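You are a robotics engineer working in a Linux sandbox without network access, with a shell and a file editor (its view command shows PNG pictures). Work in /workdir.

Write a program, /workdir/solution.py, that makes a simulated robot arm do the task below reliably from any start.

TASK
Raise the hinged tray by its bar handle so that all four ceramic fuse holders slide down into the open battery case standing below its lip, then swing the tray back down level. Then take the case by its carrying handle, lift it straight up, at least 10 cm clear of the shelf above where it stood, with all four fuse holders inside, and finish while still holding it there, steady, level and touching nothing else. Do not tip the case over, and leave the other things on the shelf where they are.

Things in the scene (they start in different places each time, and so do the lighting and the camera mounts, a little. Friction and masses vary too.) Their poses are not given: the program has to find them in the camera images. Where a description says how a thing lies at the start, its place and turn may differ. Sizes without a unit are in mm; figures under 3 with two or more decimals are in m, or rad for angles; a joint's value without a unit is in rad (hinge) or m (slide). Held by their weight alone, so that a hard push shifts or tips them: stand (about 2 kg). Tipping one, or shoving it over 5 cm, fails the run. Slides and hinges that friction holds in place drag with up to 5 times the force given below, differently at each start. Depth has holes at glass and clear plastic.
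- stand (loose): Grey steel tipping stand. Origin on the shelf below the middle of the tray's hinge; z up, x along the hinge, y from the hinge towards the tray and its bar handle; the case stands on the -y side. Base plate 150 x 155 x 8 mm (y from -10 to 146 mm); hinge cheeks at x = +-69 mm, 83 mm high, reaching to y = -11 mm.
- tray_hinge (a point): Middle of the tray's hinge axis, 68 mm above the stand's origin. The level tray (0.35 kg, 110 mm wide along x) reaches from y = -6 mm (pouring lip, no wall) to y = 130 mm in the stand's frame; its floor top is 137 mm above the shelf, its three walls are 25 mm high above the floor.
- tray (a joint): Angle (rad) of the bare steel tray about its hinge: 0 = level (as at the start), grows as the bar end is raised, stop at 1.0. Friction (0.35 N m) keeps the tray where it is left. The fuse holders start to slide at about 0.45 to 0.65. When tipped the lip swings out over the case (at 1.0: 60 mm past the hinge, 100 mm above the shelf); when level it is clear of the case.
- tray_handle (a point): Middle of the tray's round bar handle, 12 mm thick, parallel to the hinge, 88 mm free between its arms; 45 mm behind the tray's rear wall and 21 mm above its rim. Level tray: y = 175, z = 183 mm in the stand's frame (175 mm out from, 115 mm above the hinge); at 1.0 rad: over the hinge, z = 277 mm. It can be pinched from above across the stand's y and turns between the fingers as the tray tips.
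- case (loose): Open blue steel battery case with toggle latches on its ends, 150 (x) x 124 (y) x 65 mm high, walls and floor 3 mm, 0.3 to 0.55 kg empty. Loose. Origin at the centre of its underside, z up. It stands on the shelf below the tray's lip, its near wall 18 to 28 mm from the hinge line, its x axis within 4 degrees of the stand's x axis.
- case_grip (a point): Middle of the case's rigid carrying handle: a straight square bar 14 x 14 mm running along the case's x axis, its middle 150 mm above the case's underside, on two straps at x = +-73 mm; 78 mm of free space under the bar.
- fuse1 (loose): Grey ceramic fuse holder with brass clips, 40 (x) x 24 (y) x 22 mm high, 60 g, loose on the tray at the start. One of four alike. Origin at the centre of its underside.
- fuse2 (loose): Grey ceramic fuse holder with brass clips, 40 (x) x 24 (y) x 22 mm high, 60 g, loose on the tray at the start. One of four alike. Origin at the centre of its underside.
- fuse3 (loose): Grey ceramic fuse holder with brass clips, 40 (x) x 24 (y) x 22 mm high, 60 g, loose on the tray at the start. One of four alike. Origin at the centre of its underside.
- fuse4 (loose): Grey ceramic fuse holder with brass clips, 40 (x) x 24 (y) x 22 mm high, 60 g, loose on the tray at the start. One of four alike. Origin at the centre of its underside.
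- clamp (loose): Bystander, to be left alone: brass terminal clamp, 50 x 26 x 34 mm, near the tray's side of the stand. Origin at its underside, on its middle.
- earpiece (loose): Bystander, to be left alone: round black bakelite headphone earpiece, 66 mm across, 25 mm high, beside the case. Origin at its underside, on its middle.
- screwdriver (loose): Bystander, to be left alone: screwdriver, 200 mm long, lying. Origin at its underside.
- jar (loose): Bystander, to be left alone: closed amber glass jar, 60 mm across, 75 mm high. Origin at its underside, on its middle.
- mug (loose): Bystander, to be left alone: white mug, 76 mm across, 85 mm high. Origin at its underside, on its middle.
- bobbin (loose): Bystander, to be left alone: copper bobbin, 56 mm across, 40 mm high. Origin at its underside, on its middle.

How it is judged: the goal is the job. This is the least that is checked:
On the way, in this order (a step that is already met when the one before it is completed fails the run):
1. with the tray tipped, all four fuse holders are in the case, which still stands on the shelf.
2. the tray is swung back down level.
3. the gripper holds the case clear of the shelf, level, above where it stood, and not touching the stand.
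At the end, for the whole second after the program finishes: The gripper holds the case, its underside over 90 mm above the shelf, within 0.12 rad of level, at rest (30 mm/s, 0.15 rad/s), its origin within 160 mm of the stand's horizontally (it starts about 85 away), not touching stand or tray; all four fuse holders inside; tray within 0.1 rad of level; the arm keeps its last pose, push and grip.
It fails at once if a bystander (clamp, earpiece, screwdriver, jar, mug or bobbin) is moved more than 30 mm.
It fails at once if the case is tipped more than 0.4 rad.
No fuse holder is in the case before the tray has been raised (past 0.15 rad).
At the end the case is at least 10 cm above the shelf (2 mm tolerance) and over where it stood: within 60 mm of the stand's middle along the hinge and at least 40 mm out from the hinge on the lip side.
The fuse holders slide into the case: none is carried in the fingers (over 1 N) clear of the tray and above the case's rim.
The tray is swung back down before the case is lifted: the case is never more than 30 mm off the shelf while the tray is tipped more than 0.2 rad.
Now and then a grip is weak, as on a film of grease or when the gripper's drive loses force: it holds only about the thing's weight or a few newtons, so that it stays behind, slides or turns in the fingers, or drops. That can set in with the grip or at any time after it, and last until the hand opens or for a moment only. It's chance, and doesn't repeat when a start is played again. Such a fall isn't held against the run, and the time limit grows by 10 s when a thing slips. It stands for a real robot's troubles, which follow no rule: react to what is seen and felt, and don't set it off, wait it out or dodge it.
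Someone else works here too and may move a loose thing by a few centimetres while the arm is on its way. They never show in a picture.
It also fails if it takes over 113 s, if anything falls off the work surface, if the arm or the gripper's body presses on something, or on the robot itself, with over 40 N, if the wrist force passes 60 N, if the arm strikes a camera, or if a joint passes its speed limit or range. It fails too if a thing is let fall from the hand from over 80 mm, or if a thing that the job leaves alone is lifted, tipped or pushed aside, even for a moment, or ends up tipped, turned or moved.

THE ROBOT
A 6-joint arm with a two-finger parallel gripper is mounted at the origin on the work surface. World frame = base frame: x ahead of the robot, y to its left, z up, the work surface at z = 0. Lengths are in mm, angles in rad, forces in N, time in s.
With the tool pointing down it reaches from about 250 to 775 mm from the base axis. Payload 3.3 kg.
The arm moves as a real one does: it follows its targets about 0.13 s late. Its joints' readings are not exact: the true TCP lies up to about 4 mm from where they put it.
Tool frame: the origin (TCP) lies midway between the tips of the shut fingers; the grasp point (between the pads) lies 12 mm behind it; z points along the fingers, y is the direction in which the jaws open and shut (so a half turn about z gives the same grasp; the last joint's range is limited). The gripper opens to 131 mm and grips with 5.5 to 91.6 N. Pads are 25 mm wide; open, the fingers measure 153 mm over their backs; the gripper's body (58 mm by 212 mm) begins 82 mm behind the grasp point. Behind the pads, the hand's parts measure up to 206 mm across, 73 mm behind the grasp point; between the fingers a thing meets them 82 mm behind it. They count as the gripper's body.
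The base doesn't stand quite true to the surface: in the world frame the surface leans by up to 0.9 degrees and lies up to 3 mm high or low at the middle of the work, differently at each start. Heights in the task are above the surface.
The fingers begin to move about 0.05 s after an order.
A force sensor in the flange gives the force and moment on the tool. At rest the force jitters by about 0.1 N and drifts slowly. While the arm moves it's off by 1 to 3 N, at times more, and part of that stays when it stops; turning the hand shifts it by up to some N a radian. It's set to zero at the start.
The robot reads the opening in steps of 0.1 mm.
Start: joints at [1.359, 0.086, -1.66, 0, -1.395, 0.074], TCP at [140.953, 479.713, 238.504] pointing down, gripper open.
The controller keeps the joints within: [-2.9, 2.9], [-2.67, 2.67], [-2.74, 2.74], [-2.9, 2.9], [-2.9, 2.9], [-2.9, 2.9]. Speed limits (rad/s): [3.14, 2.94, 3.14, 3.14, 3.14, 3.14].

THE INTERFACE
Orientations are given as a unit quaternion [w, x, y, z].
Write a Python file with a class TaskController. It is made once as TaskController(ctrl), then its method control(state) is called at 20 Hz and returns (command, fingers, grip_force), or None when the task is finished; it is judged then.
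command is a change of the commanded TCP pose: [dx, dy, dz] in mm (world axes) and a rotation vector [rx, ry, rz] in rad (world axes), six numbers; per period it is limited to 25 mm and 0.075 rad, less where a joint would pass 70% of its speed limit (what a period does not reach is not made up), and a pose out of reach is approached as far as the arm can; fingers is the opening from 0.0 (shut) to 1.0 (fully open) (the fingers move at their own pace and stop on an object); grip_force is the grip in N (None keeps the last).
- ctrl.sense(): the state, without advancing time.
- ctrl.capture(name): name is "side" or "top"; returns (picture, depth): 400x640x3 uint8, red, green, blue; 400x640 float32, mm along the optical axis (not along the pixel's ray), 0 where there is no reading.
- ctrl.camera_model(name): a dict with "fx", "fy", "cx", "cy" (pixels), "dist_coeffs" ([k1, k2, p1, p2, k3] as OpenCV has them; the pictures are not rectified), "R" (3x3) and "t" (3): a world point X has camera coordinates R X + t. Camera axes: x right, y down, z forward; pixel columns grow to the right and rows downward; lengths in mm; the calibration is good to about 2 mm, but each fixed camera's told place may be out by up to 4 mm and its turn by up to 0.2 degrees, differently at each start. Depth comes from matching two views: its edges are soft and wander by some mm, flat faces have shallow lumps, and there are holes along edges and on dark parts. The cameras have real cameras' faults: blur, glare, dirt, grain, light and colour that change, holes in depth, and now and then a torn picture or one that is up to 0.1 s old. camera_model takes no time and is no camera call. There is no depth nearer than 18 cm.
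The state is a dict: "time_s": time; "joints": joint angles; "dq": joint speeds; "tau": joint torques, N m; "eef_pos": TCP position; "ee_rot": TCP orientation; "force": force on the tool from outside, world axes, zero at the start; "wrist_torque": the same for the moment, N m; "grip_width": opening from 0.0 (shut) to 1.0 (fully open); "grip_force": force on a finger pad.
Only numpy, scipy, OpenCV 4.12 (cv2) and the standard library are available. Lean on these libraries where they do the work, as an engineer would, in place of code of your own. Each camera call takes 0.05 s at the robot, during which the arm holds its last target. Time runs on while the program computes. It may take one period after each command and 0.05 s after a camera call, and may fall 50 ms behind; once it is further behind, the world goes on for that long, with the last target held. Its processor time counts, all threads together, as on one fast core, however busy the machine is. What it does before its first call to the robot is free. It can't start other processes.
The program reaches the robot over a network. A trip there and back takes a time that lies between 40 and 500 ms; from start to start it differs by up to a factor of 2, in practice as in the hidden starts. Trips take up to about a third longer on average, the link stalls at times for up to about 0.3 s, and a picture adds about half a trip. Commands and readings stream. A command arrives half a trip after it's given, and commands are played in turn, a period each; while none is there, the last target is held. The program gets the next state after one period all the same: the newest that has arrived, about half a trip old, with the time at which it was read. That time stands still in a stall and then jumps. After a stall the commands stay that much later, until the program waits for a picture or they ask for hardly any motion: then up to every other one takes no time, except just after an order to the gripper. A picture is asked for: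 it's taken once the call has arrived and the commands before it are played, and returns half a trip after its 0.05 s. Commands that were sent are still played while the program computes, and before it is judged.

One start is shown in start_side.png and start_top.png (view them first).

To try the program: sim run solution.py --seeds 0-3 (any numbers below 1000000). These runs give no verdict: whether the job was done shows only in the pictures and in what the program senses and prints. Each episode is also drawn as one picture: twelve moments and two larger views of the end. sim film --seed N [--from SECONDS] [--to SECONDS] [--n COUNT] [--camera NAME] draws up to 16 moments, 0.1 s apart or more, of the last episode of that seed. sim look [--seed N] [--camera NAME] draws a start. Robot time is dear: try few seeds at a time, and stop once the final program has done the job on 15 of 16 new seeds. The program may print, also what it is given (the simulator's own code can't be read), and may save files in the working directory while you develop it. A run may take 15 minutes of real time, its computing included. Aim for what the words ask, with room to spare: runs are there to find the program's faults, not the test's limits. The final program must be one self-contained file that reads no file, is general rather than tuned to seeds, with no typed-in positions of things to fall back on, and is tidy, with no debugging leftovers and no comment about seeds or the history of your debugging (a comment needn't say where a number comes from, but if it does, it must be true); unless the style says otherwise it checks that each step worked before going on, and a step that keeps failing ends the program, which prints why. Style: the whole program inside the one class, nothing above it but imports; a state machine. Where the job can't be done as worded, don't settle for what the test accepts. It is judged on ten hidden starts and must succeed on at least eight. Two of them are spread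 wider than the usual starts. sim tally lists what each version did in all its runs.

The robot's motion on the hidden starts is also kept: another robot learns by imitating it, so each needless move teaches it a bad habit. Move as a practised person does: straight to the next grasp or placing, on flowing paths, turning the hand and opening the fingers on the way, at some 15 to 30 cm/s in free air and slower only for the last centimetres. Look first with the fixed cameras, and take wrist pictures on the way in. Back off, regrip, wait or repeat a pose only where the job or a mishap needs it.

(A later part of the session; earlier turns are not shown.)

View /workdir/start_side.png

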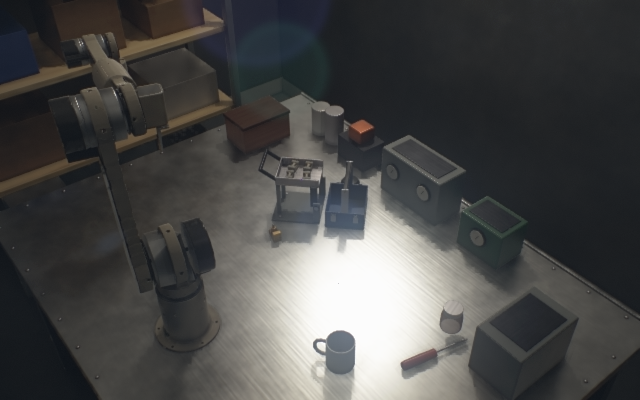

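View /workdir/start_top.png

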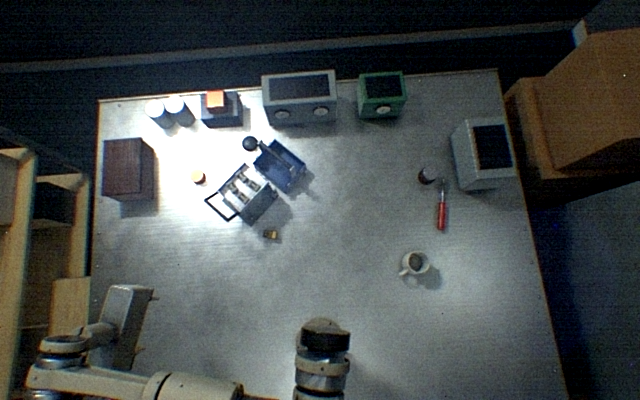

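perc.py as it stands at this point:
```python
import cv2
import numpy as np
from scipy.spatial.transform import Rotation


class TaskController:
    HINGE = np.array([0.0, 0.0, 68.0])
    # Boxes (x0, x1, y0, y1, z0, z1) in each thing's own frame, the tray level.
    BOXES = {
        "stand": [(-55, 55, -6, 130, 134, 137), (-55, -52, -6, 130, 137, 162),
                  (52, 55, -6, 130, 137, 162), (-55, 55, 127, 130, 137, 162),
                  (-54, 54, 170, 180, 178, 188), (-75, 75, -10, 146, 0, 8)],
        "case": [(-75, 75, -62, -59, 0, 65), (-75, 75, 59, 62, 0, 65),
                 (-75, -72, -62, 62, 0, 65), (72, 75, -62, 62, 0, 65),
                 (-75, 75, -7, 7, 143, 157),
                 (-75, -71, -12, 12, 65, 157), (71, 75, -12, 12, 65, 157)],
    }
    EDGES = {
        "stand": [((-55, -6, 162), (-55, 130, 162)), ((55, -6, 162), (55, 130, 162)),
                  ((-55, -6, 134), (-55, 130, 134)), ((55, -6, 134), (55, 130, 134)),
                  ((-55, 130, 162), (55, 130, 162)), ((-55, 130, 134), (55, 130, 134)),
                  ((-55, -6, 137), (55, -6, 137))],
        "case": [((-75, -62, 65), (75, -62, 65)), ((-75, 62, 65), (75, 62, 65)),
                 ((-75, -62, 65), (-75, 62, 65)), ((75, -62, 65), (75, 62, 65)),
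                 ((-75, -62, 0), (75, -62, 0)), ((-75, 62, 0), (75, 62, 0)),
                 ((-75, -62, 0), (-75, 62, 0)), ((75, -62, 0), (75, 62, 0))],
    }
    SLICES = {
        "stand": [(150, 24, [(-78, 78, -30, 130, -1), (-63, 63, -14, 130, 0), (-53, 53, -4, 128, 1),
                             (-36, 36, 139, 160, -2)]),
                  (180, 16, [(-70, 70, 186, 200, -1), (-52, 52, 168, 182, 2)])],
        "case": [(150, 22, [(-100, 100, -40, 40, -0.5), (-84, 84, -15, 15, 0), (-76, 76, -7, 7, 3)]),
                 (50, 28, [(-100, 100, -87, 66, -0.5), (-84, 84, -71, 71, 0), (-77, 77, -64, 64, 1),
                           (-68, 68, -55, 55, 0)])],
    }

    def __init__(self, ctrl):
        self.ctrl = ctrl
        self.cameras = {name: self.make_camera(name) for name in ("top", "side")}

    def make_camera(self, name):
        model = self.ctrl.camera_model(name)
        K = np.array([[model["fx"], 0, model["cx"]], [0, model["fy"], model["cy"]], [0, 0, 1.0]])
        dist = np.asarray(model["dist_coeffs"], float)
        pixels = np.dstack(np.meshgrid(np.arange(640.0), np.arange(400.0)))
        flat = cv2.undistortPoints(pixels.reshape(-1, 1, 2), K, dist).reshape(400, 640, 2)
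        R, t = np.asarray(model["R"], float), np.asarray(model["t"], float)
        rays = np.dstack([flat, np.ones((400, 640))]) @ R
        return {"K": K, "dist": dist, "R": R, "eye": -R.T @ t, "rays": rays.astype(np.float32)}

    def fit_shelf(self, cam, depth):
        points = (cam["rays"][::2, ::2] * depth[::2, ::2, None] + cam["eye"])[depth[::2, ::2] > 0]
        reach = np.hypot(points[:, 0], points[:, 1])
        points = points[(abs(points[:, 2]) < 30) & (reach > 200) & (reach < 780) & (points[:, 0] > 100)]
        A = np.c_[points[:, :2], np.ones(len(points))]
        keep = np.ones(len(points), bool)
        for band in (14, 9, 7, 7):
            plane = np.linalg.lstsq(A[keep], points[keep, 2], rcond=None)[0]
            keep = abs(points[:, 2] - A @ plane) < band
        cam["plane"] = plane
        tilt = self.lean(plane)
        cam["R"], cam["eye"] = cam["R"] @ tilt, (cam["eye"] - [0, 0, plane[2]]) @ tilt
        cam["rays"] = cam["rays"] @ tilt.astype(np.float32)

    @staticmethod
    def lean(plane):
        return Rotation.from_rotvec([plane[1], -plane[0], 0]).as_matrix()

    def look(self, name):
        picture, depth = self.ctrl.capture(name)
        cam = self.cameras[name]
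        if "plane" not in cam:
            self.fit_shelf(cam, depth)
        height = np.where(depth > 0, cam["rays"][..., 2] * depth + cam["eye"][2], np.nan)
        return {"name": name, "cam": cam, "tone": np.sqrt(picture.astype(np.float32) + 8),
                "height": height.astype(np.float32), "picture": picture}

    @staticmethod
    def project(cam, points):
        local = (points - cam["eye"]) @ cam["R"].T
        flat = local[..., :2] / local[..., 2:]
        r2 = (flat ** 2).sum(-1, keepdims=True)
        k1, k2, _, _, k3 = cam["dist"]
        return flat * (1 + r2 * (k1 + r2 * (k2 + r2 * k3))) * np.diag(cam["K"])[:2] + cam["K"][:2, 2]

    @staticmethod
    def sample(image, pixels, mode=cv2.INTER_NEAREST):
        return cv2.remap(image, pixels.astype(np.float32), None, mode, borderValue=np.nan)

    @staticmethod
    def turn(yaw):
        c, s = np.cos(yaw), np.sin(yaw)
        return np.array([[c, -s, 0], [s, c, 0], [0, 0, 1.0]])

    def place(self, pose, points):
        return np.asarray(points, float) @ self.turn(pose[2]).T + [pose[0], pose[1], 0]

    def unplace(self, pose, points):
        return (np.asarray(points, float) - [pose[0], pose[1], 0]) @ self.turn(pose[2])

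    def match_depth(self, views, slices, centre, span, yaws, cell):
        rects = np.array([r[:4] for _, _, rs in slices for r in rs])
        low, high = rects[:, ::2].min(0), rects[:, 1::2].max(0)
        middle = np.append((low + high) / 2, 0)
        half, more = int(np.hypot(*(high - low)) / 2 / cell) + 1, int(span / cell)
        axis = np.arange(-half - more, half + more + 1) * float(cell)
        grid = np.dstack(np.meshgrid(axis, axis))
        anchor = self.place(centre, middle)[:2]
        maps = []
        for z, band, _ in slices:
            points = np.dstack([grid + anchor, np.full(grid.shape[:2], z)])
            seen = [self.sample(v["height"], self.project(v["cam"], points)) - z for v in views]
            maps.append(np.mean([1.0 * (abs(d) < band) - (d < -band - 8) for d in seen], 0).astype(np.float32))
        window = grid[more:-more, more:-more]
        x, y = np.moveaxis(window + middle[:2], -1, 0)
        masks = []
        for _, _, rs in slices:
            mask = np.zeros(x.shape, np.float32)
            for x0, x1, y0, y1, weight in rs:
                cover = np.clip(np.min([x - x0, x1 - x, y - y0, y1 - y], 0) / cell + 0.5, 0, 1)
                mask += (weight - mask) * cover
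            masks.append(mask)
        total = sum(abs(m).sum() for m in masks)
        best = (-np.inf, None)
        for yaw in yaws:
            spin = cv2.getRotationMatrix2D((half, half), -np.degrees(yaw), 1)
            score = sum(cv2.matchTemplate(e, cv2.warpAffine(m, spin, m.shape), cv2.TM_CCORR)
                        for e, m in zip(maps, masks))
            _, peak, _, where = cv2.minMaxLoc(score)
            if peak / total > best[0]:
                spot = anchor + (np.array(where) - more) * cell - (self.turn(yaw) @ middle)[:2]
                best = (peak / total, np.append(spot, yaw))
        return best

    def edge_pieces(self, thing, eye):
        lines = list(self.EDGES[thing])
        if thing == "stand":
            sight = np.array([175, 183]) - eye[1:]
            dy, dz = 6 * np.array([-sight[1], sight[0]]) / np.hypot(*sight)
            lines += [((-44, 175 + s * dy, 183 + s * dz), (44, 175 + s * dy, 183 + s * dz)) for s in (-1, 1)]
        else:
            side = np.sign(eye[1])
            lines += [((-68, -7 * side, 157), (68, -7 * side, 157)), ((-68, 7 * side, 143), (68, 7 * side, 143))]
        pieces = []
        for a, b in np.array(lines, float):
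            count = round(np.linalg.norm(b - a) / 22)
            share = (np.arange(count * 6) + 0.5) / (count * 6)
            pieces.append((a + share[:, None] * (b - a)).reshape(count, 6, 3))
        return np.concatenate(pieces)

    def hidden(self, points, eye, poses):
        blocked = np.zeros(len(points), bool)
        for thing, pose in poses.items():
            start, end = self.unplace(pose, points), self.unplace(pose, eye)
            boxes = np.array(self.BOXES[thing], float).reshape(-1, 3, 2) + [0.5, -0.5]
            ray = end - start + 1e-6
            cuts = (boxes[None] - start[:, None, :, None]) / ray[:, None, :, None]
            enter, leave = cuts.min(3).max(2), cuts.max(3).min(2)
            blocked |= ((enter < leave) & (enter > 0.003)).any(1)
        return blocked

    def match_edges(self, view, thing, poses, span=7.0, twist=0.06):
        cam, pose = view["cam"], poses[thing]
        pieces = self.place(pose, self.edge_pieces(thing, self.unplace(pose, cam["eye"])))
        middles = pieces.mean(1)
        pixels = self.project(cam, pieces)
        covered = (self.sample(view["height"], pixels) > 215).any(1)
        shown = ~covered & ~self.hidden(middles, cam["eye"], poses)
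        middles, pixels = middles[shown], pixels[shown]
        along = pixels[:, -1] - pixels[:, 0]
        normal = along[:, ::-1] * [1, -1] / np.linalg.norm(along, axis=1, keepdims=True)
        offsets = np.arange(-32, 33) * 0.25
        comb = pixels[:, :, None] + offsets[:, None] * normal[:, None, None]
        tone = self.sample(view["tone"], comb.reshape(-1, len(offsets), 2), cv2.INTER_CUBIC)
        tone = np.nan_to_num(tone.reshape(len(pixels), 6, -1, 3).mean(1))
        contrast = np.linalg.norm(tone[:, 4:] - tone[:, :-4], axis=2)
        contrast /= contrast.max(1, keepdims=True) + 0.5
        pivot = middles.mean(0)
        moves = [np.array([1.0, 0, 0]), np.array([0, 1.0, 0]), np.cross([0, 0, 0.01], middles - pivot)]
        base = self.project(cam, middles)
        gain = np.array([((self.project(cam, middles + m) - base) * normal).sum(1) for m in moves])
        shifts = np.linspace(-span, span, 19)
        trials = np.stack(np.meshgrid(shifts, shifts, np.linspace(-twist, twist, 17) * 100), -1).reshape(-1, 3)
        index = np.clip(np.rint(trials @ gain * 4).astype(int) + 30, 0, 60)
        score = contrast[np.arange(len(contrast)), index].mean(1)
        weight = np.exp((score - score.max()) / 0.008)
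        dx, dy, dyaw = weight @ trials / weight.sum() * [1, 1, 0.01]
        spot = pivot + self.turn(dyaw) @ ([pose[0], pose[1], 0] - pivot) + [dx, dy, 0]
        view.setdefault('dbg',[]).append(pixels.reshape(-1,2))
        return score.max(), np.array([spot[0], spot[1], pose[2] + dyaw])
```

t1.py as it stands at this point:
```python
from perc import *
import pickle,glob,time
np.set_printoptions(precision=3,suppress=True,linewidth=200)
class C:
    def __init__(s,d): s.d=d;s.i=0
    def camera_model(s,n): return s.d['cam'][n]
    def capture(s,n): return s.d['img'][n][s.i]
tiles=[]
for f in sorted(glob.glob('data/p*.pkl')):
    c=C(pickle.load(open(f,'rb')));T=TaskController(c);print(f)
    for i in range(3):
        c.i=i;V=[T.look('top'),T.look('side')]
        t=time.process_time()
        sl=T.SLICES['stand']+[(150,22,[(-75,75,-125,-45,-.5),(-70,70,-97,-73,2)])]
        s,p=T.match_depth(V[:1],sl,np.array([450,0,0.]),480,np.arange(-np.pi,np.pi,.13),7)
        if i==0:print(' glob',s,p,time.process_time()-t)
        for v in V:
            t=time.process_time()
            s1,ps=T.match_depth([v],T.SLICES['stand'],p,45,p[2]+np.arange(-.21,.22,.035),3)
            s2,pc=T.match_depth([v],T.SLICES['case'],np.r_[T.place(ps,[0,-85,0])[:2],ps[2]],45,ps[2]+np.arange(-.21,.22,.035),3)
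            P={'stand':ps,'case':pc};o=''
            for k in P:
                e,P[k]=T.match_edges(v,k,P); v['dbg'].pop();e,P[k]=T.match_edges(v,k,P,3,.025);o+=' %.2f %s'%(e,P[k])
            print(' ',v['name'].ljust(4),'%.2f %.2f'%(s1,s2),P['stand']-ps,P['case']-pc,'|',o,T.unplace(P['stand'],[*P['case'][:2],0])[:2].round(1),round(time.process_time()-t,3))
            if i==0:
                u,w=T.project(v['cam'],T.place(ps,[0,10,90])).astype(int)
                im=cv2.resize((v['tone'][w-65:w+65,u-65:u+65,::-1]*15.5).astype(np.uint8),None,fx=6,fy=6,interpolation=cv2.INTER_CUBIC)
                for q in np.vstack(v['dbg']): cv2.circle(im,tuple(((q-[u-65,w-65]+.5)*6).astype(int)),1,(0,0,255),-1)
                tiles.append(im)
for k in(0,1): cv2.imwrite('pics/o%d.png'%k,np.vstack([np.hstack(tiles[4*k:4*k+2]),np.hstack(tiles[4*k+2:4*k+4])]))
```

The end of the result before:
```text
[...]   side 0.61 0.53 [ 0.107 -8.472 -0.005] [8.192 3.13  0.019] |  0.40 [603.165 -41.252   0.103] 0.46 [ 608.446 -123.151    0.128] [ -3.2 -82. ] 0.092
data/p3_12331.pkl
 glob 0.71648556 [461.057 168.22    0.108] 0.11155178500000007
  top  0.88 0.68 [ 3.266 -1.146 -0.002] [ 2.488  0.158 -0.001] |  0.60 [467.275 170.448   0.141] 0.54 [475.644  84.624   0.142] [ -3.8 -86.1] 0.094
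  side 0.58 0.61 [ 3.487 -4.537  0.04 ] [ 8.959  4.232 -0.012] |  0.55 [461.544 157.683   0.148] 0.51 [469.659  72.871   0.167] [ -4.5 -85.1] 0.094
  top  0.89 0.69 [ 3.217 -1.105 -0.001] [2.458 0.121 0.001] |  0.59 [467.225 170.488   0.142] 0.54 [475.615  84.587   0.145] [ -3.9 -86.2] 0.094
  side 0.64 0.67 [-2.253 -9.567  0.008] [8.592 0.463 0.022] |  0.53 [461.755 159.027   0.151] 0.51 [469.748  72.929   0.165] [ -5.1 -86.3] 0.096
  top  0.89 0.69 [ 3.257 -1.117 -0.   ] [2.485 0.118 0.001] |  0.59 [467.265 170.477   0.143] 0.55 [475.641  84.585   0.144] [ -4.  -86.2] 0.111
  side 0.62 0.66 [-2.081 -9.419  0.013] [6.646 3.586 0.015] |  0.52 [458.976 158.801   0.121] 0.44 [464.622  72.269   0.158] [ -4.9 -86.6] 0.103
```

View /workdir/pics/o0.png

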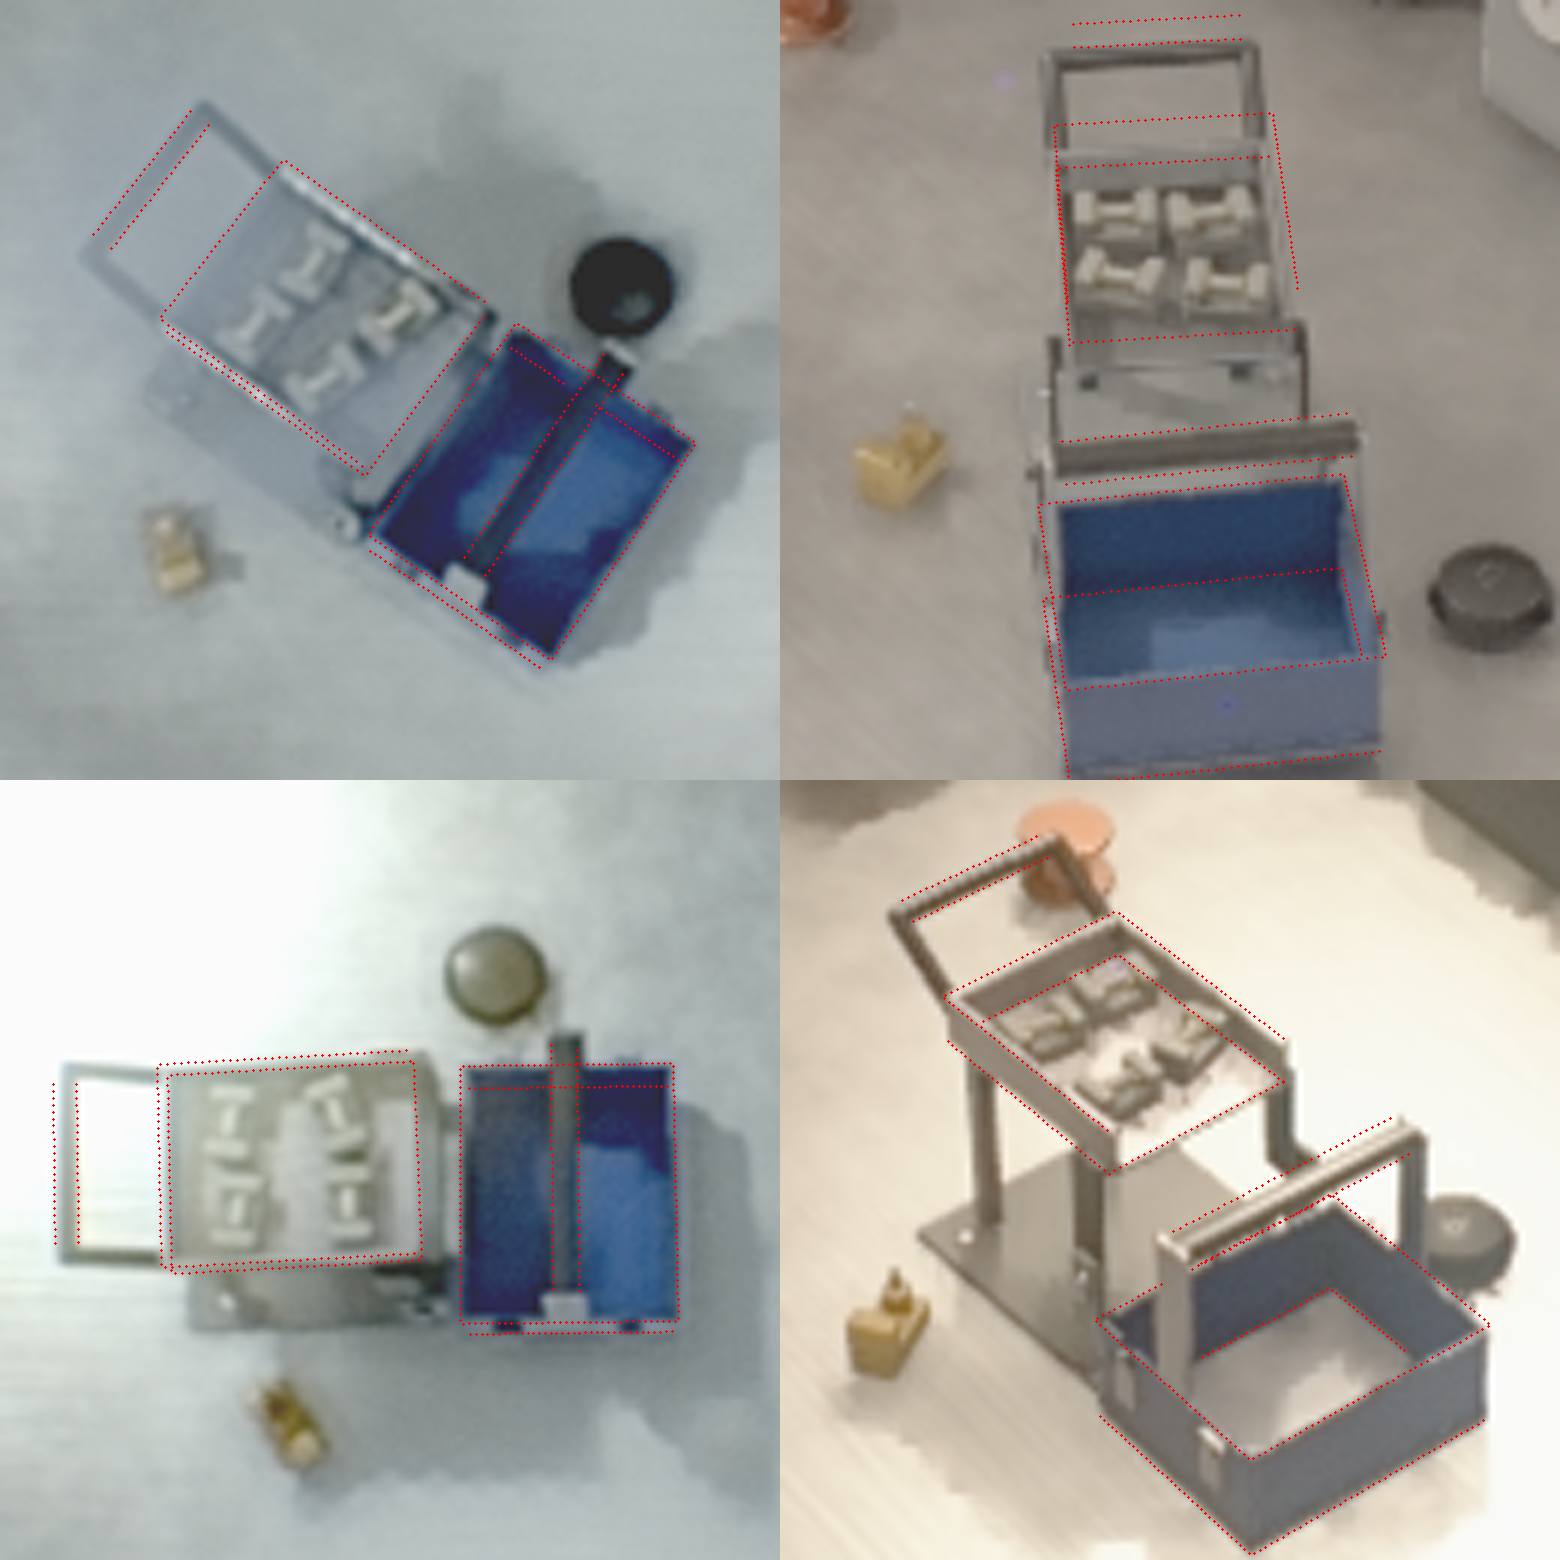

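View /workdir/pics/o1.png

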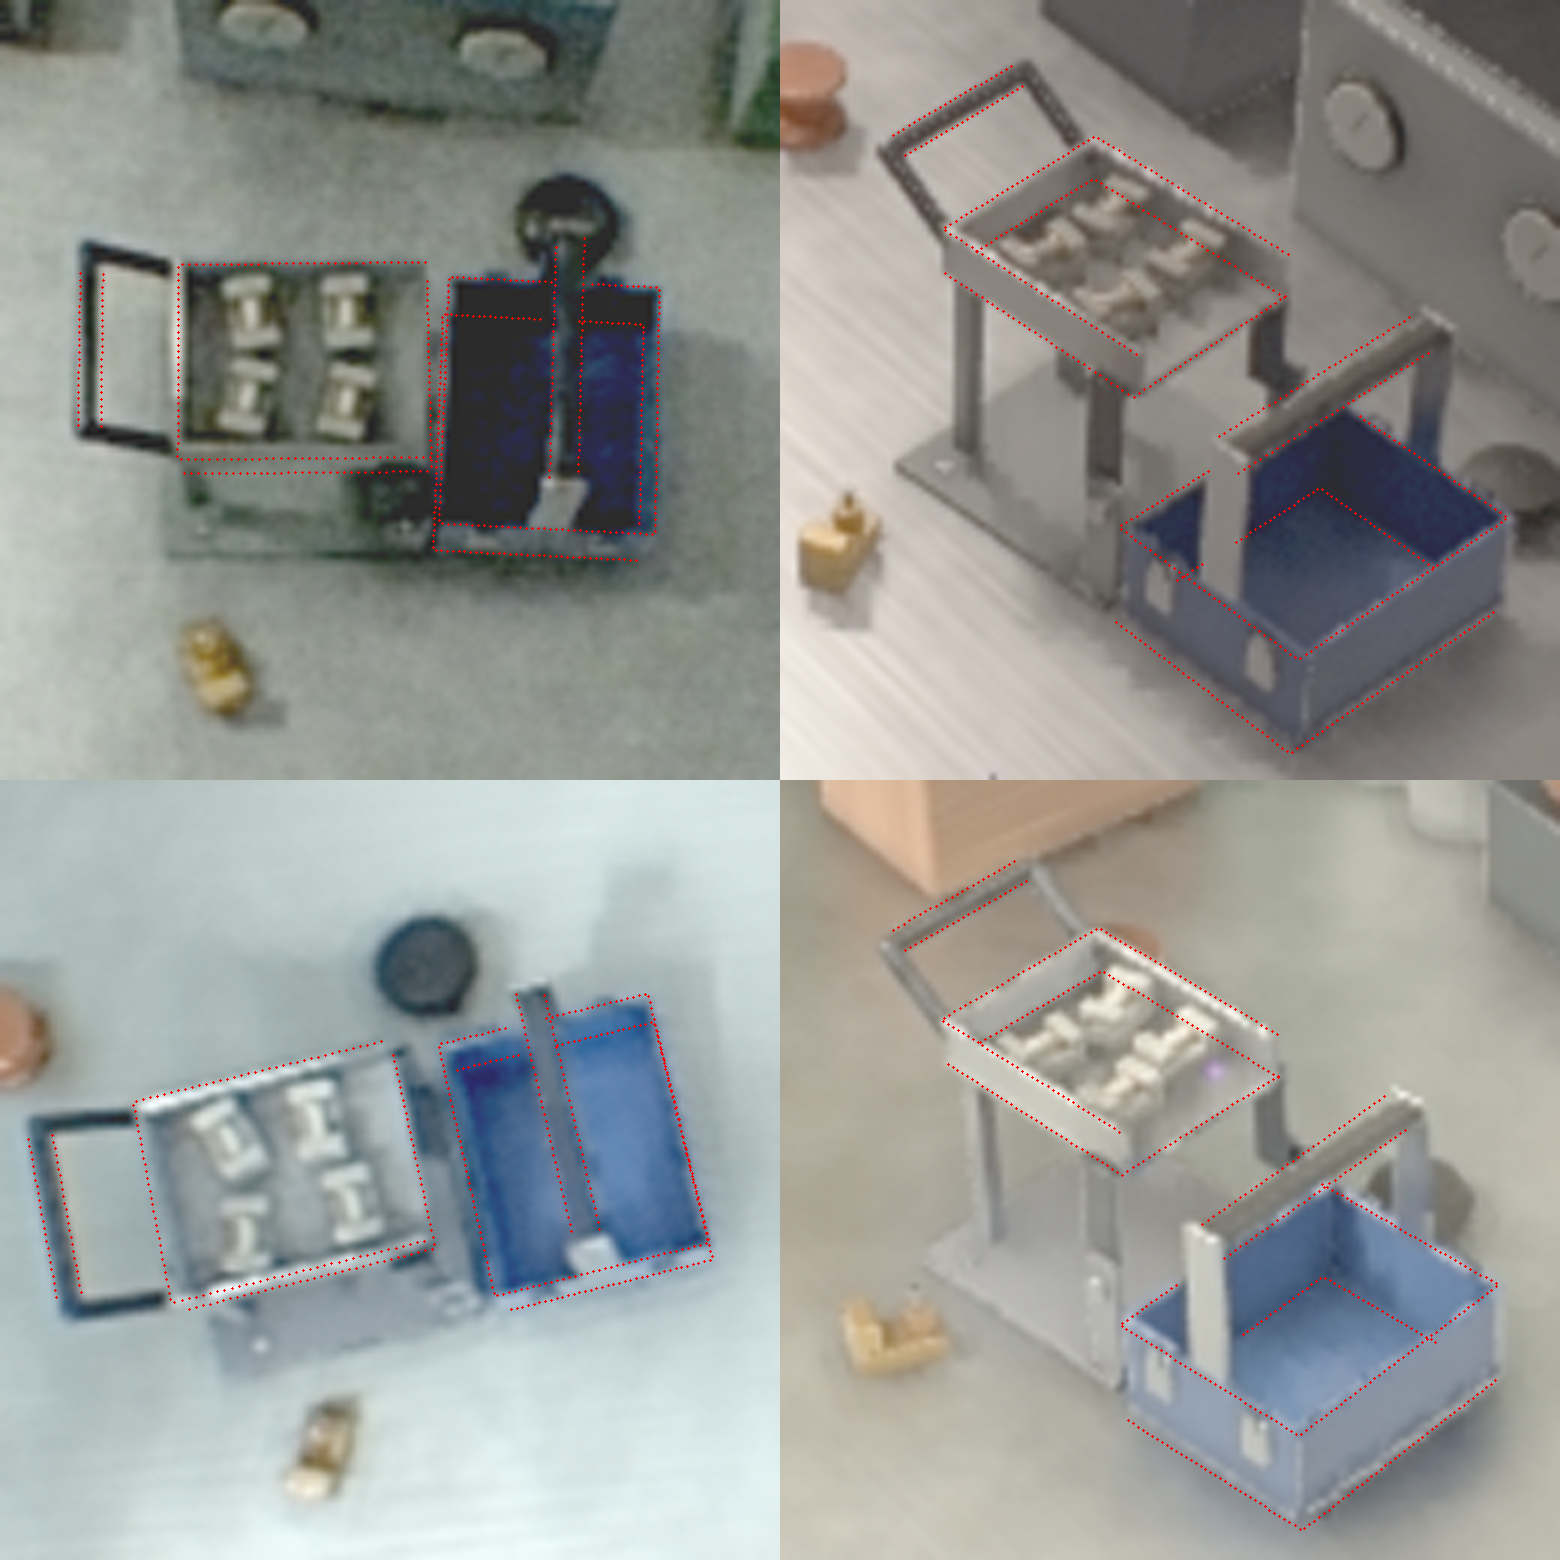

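```bash
cd /workdir; python3 - <<'E'
s=open('perc.py').read()
a=s.index('    EDGES = {');b=s.index('    SLICES')
s=s[:a]+'''    EDGES = {
        "stand": [((55, -6, 162), (55, 130, 162)), ((55, -6, 134), (55, 130, 134)),
                  ((52, -6, 137), (52, 127, 137)), ((0, 130, 162), (55, 130, 162)),
                  ((0, 127, 137), (52, 127, 137)), ((0, -6, 136), (55, -6, 136)),
                  ((75, -10, 2), (75, 146, 2)), ((0, 146, 8), (75, 146, 8))],
        "case": [((0, -62, 65), (75, -62, 65)), ((0, 62, 65), (75, 62, 65)), ((75, -62, 65), (75, 62, 65)),
                 ((0, -62, 0), (75, -62, 0)), ((0, 62, 0), (75, 62, 0)), ((75, -62, 0), (75, 62, 0)),
                 ((75, -62, 0), (75, -62, 65)), ((75, 62, 0), (75, 62, 65)),
                 ((73, -11, 70), (73, -11, 150)), ((73, 11, 70), (73, 11, 150))],
    }
    RODS = {
        "stand": [((0, 175, 183), (44, 175, 183), 5.5), ((50, 134, 158), (50, 170, 180), 5)],
        "case": [((0, 0, 150), (68, 0, 150), 8)],
    }
'''+s[b:]
a=s.index('        lines = list(self.EDGES');b=s.index('        pieces = []')
s=s[:a]+'''        lines = []
        for mirror in ([1.0, 1, 1], [-1.0, 1, 1]):
            lines += list(np.array(self.EDGES[thing]) * mirror)
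            for a, b, radius in self.RODS[thing]:
                rod = np.array([a, b]) * mirror
                across = np.cross(rod[1] - rod[0], eye - rod[0])
                across *= radius / np.linalg.norm(across)
                lines += [rod + across, rod - across]
'''+s[b:]
s=s.replace('np.sqrt(picture.astype(np.float32) + 8)','picture.astype(np.float32)').replace('keepdims=True) + 0.5','keepdims=True) + 10')
s=s.replace('span=7.0, twist=0.06','span=13.0, twist=0.1').replace('np.arange(-32, 33)','np.arange(-42, 43)').replace('+ 30, 0, 60','+ 40, 0, 80').replace('span, 19)','span, 21)')
s=s.replace('(enter > 0.003)','(leave > 0.002)').replace('(enter < leave)','(enter < leave) & (enter > 0)')
s=s.replace("(-54, 54, 170, 180, 178, 188), ","").replace("(-75, 75, -7, 7, 143, 157),\n","(-75, 75, -5, 5, 145, 155),\n").replace("-12, 12, 65","-11, 11, 65")
open('perc.py','w').write(s)
E
sed -i "s/(v\['tone'\]\[w-65:w+65,u-65:u+65,::-1\]\*15.5)/(v['tone'][w-65:w+65,u-65:u+65,::-1]**.5*15.9)/; s/3,.025/4,.03/" t1.py; OMP_NUM_THREADS=1 python3 t1.py
```

View /workdir/pics/o0.png

```text
data/p0_40504.pkl
 glob 0.71783817 [451.669 -50.633  -0.542] 0.11182546100000001
  top  0.88 0.61 [ 1.    -3.612  0.02 ] [-0.13   0.598 -0.005] |  0.49 [447.682 -51.002  -0.591] 0.56 [ 403.515 -119.228   -0.582] [  1.4 -81.3] 0.107
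  side 0.70 0.63 [ -5.329 -12.503   0.024] [ 2.869 -6.308 -0.061] |  0.44 [441.352 -53.893  -0.588] 0.51 [ 400.277 -122.985   -0.602] [  4.1 -80.3] 0.109
  top  0.88 0.65 [ 0.942 -3.66   0.02 ] [-0.101  0.622 -0.006] |  0.49 [447.624 -51.051  -0.592] 0.56 [ 403.544 -119.204   -0.583] [  1.4 -81.2] 0.109
  side 0.70 0.58 [ 1.653 -7.122  0.03 ] [-0.535 -6.155 -0.052] |  0.44 [442.335 -54.512  -0.582] 0.51 [ 399.872 -122.833   -0.594] [  2.1 -80.4] 0.107
  top  0.86 0.62 [ 3.303 -2.338  0.054] [-1.172 -0.008 -0.006] |  0.49 [447.579 -50.978  -0.592] 0.56 [ 403.436 -119.168   -0.582] [  1.4 -81.2] 0.107
  side 0.67 0.63 [ -2.845 -14.366   0.058] [ 1.198 -0.783 -0.077] |  0.42 [441.431 -54.006  -0.588] 0.51 [ 399.326 -122.655   -0.584] [  3.1 -80.5] 0.111
data/p1_39843.pkl
 glob 0.68386674 [435.19   63.009  -0.022] 0.10998409399999987
  top  0.88 0.60 [-2.681 -3.28   0.006] [-0.46  -0.768  0.006] |  0.55 [438.458  62.808   0.054] 0.59 [436.072 -22.571   0.019] [ -7.  -85.1] 0.107
  side 0.65 0.63 [ 1.387 -5.444  0.046] [6.133 0.351 0.035] |  0.55 [442.552  63.552   0.06 ] 0.57 [439.718 -18.646   0.013] [ -7.7 -81.9] 0.111
  top  0.89 0.61 [ 0.099 -0.221  0.039] [-0.381 -0.542  0.006] |  0.55 [438.264  62.776   0.053] 0.59 [435.924 -22.538   0.019] [ -6.8 -85.1] 0.104
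  side 0.61 0.64 [ 1.345 -5.521  0.081] [ 6.641  0.327 -0.   ] |  0.56 [442.535  63.487   0.06 ] 0.57 [439.717 -18.644   0.013] [ -7.7 -81.8] 0.111
  top  0.87 0.61 [-2.736 -0.254  0.005] [-0.249 -0.788 -0.029] |  0.55 [438.403  62.834   0.054] 0.59 [436.002 -22.6     0.019] [ -7.  -85.2] 0.104
  side 0.61 0.65 [ -1.65  -11.465   0.046] [ 6.401  0.329 -0.001] |  0.56 [442.515  63.532   0.06 ] 0.57 [439.706 -18.667   0.013] [ -7.7 -81.9] 0.107
data/p2_65759.pkl
 glob 0.6890908 [594.057 -41.78    0.108] 0.11159941099999982
  top  0.83 0.70 [-0.619  0.156  0.001] [ 3.031 -0.701  0.   ] |  0.52 [593.439 -41.624   0.11 ] 0.48 [ 609.564 -123.957    0.074] [  7.  -83.6] 0.126
  side 0.67 0.57 [ 3.156 -5.97   0.053] [8.741 1.502 0.041] |  0.53 [600.251 -45.02    0.126] 0.49 [ 612.349 -125.304    0.079] [  1.9 -81.2] 0.165
  top  0.85 0.70 [-0.78   0.103  0.   ] [-0.186 -3.785 -0.005] |  0.52 [593.277 -41.677   0.109] 0.49 [ 609.346 -124.04     0.068] [  7.  -83.6] 0.121
  side 0.69 0.55 [ 8.703 -8.895  0.12 ] [12.801  5.047 -0.029] |  0.53 [599.853 -45.173   0.123] 0.49 [ 612.403 -125.278    0.079] [  2.6 -81. ] 0.102
  top  0.82 0.68 [-3.966 -2.939 -0.001] [ 2.975 -0.552 -0.001] |  0.52 [593.092 -41.719   0.108] 0.48 [ 609.508 -123.807    0.072] [  7.5 -83.4] 0.089
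  side 0.61 0.53 [ -2.821 -12.134   0.019] [11.958  0.919 -0.029] |  0.53 [600.236 -44.914   0.127] 0.49 [ 612.211 -125.362    0.08 ] [  1.7 -81.3] 0.089
data/p3_12331.pkl
 glob 0.71648556 [461.057 168.22    0.108] 0.08105702800000003
  top  0.88 0.68 [-0.337 -1.386 -0.003] [ 2.056 -0.331 -0.002] |  0.58 [463.672 170.208   0.14 ] 0.57 [475.212  84.135   0.142] [ -0.6 -86.8] 0.091
  side 0.58 0.61 [ 4.051 -4.457  0.044] [ 8.866  5.079 -0.021] |  0.50 [462.109 157.763   0.153] 0.53 [469.566  73.718   0.157] [ -5.4 -84.2] 0.092
  top  0.89 0.69 [-0.406 -1.408 -0.003] [ 2.042 -0.361 -0.   ] |  0.58 [463.603 170.186   0.14 ] 0.57 [475.199  84.106   0.143] [ -0.5 -86.9] 0.089
  side 0.64 0.67 [ -1.885 -10.807   0.009] [8.417 1.271 0.014] |  0.51 [462.123 157.787   0.153] 0.53 [469.573  73.737   0.157] [ -5.4 -84.2] 0.09
  top  0.89 0.69 [-0.3   -1.381 -0.003] [ 2.049 -0.37  -0.   ] |  0.58 [463.709 170.213   0.14 ] 0.57 [475.206  84.096   0.143] [ -0.7 -86.9] 0.09
  side 0.62 0.66 [  1.129 -10.466   0.045] [11.556  5.012  0.014] |  0.51 [462.187 157.754   0.153] 0.53 [469.533  73.696   0.158] [ -5.6 -84.2] 0.094
```

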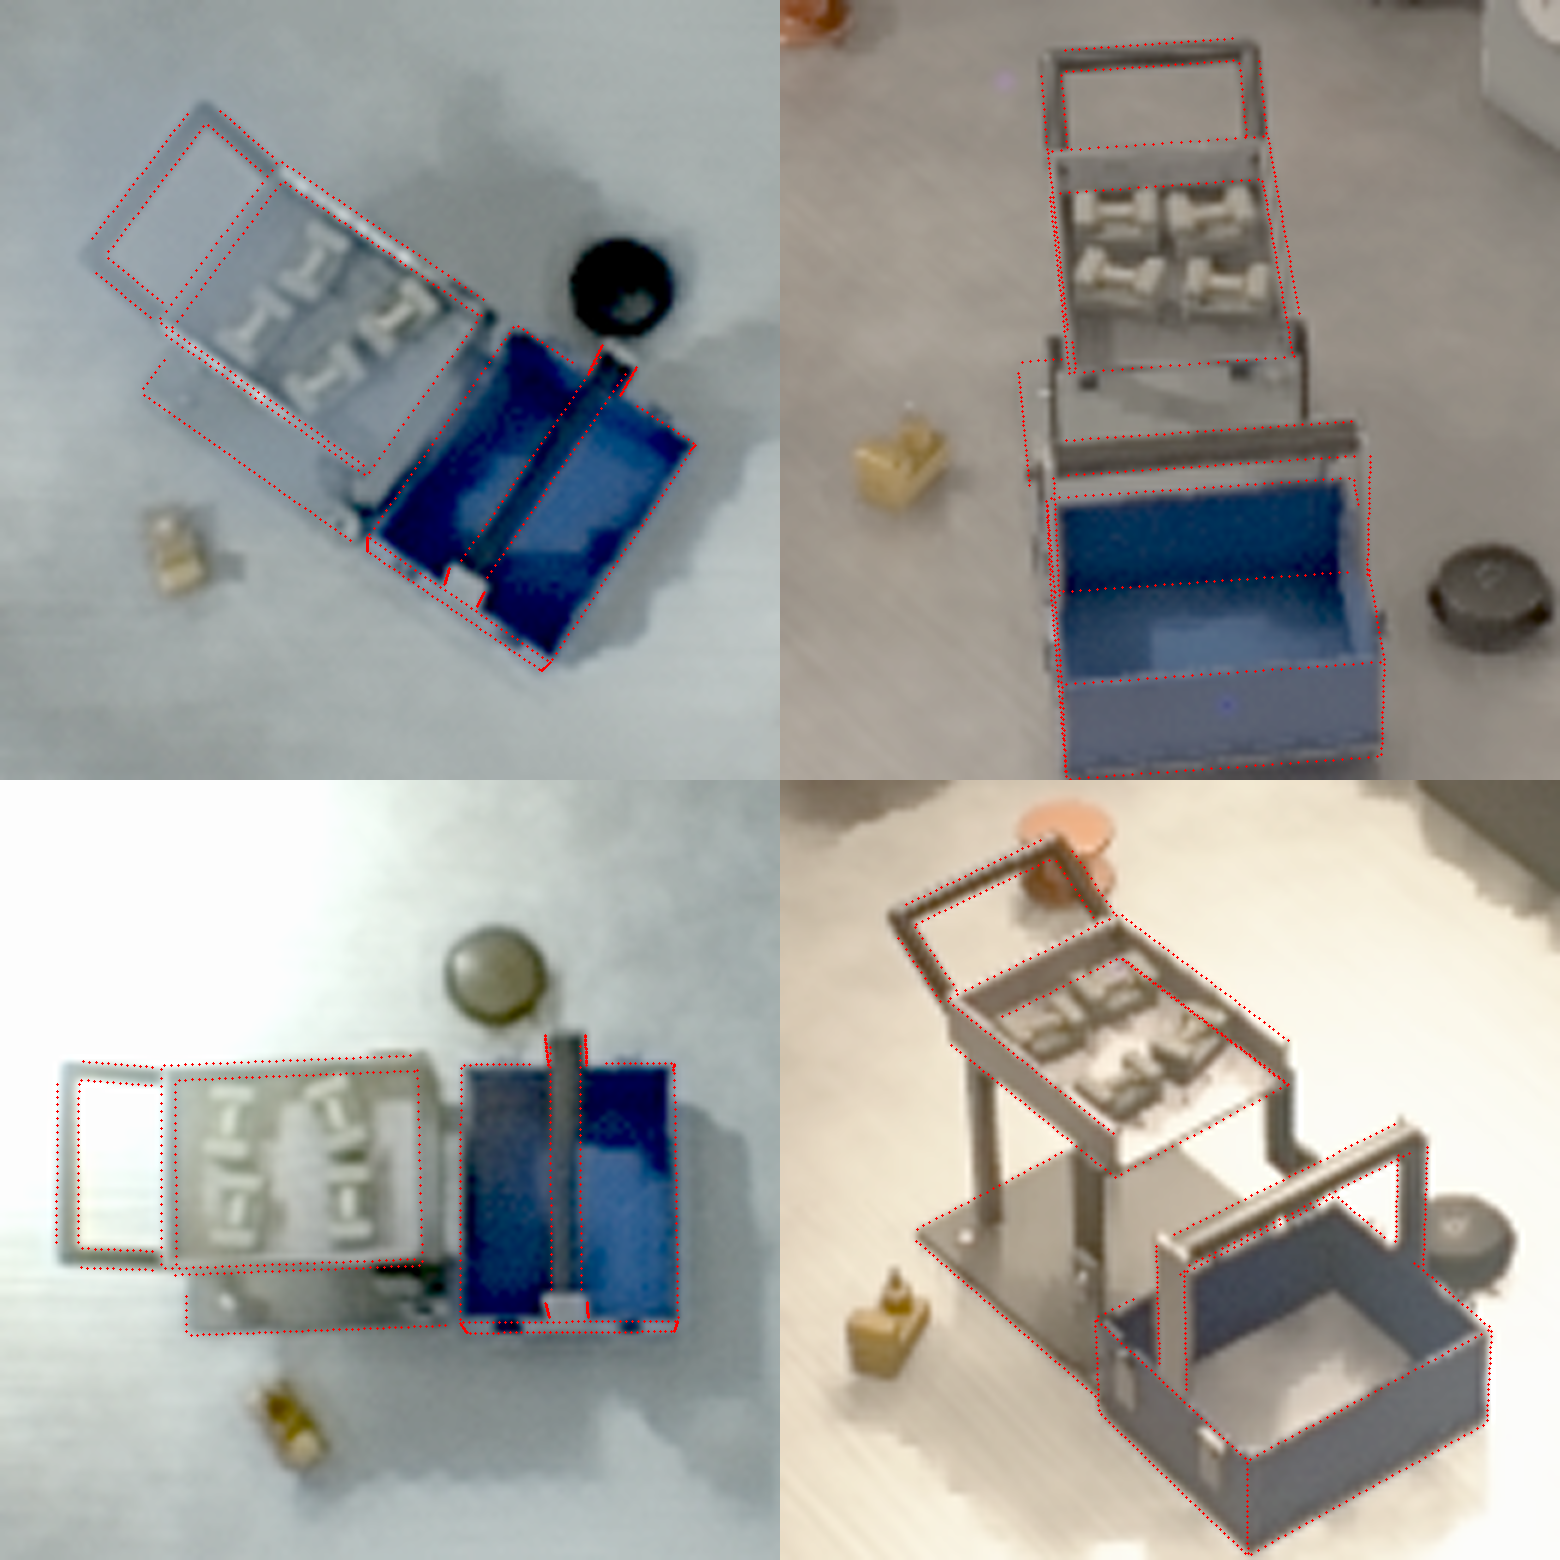

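```bash
cd /workdir; mkdir -p logs; cat > rec.py <<'E'
import pickle, numpy as np, os
def wrap(Base):
    class Proxy:
        def __init__(s,c): s.c=c; s.caps=[]; s.owner=None
        def camera_model(s,n): return s.c.camera_model(n)
        def sense(s): return s.c.sense()
        def capture(s,n):
            r=s.c.capture(n); s.caps.append((n,getattr(s.owner,'phase',''),s.c.sense(),r)); return r
    class TC(Base):
        def __init__(s,ctrl):
            s._p=Proxy(ctrl); s._p.owner=s; s._log=[]; super().__init__(s._p)
            s._cam={n:ctrl.camera_model(n) for n in('top','side')}
            s._f='/workdir/logs/%d.pkl'%int(abs(s._cam['top']['t'][0])*1000)
        def _save(s):
            pickle.dump({'cam':s._cam,'caps':s._p.caps,'log':s._log,'poses':getattr(s,'poses',None)},open(s._f,'wb'))
        def control(s,st):
            r=super().control(st)
            s._log.append((s.phase,st,r,s.target.copy()))
            if r is None: s._save(); print('log',s._f)
            return r
    return TC
E
cat > exp1.py <<'E'
import sys; sys.path.insert(0,'/workdir')
import numpy as np, perc, rec
from scipy.spatial.transform import Rotation
np.set_printoptions(precision=3,suppress=True)
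class B(perc.TaskController):
    def __init__(s,c):
        super().__init__(c); s.g=s.run(); s.open=131.; s.force=20; s.phase='survey'
    def control(s,st):
        s.st=st
        return next(s.g,None)
    def step(s,p=None,R=None):
        p=s.target if p is None else p; R=s.R if R is None else R
        c=np.r_[p-s.target,(R*s.R.inv()).as_rotvec()]; s.target=p.copy(); s.R=R
        return c,s.open/131,s.force
    def move(s,p,T,R=None):
        p0,R0=s.target,s.R; rv=np.zeros(3) if R is None else (R*R0.inv()).as_rotvec(); n=int(T*20)
        for i in range(1,n+1):
            u=.5-.5*np.cos(np.pi*i/n); yield s.step(p0+(p-p0)*u,Rotation.from_rotvec(rv*u)*R0)
    def wait(s,T):
        for i in range(int(T*20)): yield s.step()
    def fit(s,v,P):
        P=dict(P)
        for k in P:
            d,P[k]=s.match_depth([v],s.SLICES[k],P[k],45,P[k][2]+np.arange(-.21,.22,.035),3)
            e,P[k]=s.match_edges(v,k,P);e,P[k]=s.match_edges(v,k,P,4,.03);print(s.phase,v['name'],k,round(d,2),round(e,2),P[k])
        return P
    def W(s,k,p): return s.L@s.place(s.poses[k],p)+[0,0,s.z0]
    def run(s):
        s.target=s.st['eef_pos'].copy(); s.R=Rotation.from_quat(s.st['ee_rot'],scalar_first=True)
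        V=[s.look('top'),s.look('side')]
        sl=s.SLICES['stand']+[(150,22,[(-75,75,-125,-45,-.5),(-70,70,-97,-73,2)])]
        _,p=s.match_depth(V[:1],sl,np.array([450,0,0.]),480,np.arange(-np.pi,np.pi,.13),7)
        P={'stand':p,'case':np.r_[s.place(p,[0,-85,0])[:2],p[2]]}
        A=[s.fit(v,P) for v in V]; s.poses={k:.65*A[0][k]+.35*A[1][k] for k in P}
        pl=.65*V[0]['cam']['plane']+.35*V[1]['cam']['plane']; s.L=s.lean(pl); s.z0=pl[2]
        ori=lambda k:Rotation.from_matrix(s.L@s.turn(s.poses[k][2])@np.diag([1,-1,-1]))
        s.phase='approach'; s.open=56
        yield from s.move(s.W('stand',[0,175,220]),2.6,ori('stand'))
        for i,n in enumerate(('top','side')): s.fit(s.look(n),A[i])
        s.phase='down'
        yield from s.move(s.W('stand',[0,175,169]),.7)
        yield from s.wait(.6)
        s.phase='soft'; s.open=0; s.force=6
        yield from s.wait(1.5)
        s.phase='firm'; s.force=25
        yield from s.wait(.6)
        def arc(a0,a1,T):
            n=int(T*20)
            for i in range(1,n+1):
                a=a0+(a1-a0)*(.5-.5*np.cos(np.pi*i/n))
                yield s.step(s.W('stand',[0,175*np.cos(a)-115*np.sin(a),68-14+175*np.sin(a)+115*np.cos(a)]))
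        s.phase='raise'; yield from arc(0,.88,2.6); yield from s.wait(.4)
        s.look('top');s.look('side')
        s.phase='lower'; yield from arc(.88,0,2.); yield from s.wait(.6)
        s.phase='release'; s.open=56; yield from s.wait(.5)
        yield from s.move(s.W('stand',[0,175,220]),.6)
        s.phase='across'; yield from s.move(s.W('case',[0,0,200]),1.5,ori('case'))
        for i,n in enumerate(('top','side')): Q=s.fit(s.look(n),A[i])
        s.poses['case']+=Q['case']-A[1]['case']
        s.phase='down2'; yield from s.move(s.W('case',[0,0,134]),.9); yield from s.wait(.6)
        s.phase='soft2'; s.open=0; s.force=6; yield from s.wait(1.5)
        s.phase='firm2'; s.force=50; yield from s.wait(.6)
        s.phase='lift'; yield from s.move(s.W('case',[0,0,134+130]),1.5); yield from s.wait(1)
        s.look('top');s.look('side')
TaskController=rec.wrap(B)
E
cat > pl.py <<'E'
import pickle,sys,numpy as np
np.set_printoptions(precision=1,suppress=True,linewidth=200,floatmode='fixed')
d=pickle.load(open(sys.argv[1],'rb'));k=int(sys.argv[2]);ph=sys.argv[3:]
y=d['poses']['stand'][2];R=np.array([[np.cos(y),-np.sin(y),0],[np.sin(y),np.cos(y),0],[0,0,1]]);o=np.r_[d['poses']['stand'][:2],0]
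for p,st,r,t in d['log'][::k]:
    if r is None or (ph and p not in ph): continue
    print('%-8s %5.2f'%(p,st['time_s']),(t-o)@R,(st['eef_pos']-o)@R,'F',st['force']@R,'M',st['wrist_torque']@R*10,'w %.1f g %.1f | %.0f %.0f'%(st['grip_width']*131,st['grip_force'],r[1]*131,r[2]))
E
sim run exp1.py --seeds 0-1
```

```text
seed 0: ran (26.11 s, 0.59 s of it while the program computed)
  peaks (forces smoothed over 0.04 s; joint_speed as a share of its limit): {'wrist_N': 25.4, 'joint_speed': 0.24}
  printed:
    survey top stand 0.88 0.48 [447.664 -51.074  -0.592]
    survey top case 0.65 0.57 [ 403.526 -119.217   -0.582]
    survey side stand 0.66 0.43 [442.256 -54.085  -0.585]
    survey side case 0.55 0.51 [ 399.552 -122.652   -0.585]
    approach top stand 0.68 0.43 [447.612 -50.697  -0.597]
    approach top case 0.66 0.54 [ 403.397 -119.215   -0.583]
    approach side stand 0.67 0.43 [441.671 -53.769  -0.588]
    approach side case 0.58 0.52 [ 401.365 -123.268   -0.624]
    across top stand 0.42 0.46 [447.185 -55.538  -0.575]
    across top case 0.27 0.55 [ 393.838 -134.09    -0.588]
    across side stand 0.3 0.43 [442.129 -60.327  -0.583]
    across side case 0.55 0.49 [ 392.284 -137.951   -0.626]
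    log /workdir/logs/40504.pkl
seed 1: ran (27.61 s, 0.28 s of it while the program computed)
  peaks (forces smoothed over 0.04 s; joint_speed as a share of its limit): {'wrist_N': 44.03, 'joint_speed': 0.16}
  printed:
    survey top stand 0.9 0.58 [463.798 170.336   0.142]
    survey top case 0.66 0.57 [475.175  84.183   0.142]
    survey side stand 0.58 0.51 [462.464 158.346   0.153]
    survey side case 0.62 0.53 [469.825  74.187   0.158]
    approach top stand 0.75 0.53 [468.856 170.906   0.164]
    approach top case 0.67 0.56 [475.314  84.098   0.14 ]
    approach side stand 0.59 0.51 [462.375 158.181   0.144]
    approach side case 0.6 0.55 [469.666  73.777   0.152]
    across top stand 0.48 0.65 [461.098 170.266   0.123]
    across top case 0.37 0.53 [477.364  77.804   0.132]
    across side stand 0.57 0.38 [453.823 160.448   0.054]
    across side case 0.58 0.57 [470.894  68.378   0.172]
    log /workdir/logs/12331.pkl
seed 0 drawn, picture: /workdir/pics/film_6_0.png
seed 1 drawn, picture: /workdir/pics/film_6_1.png
2 run
```

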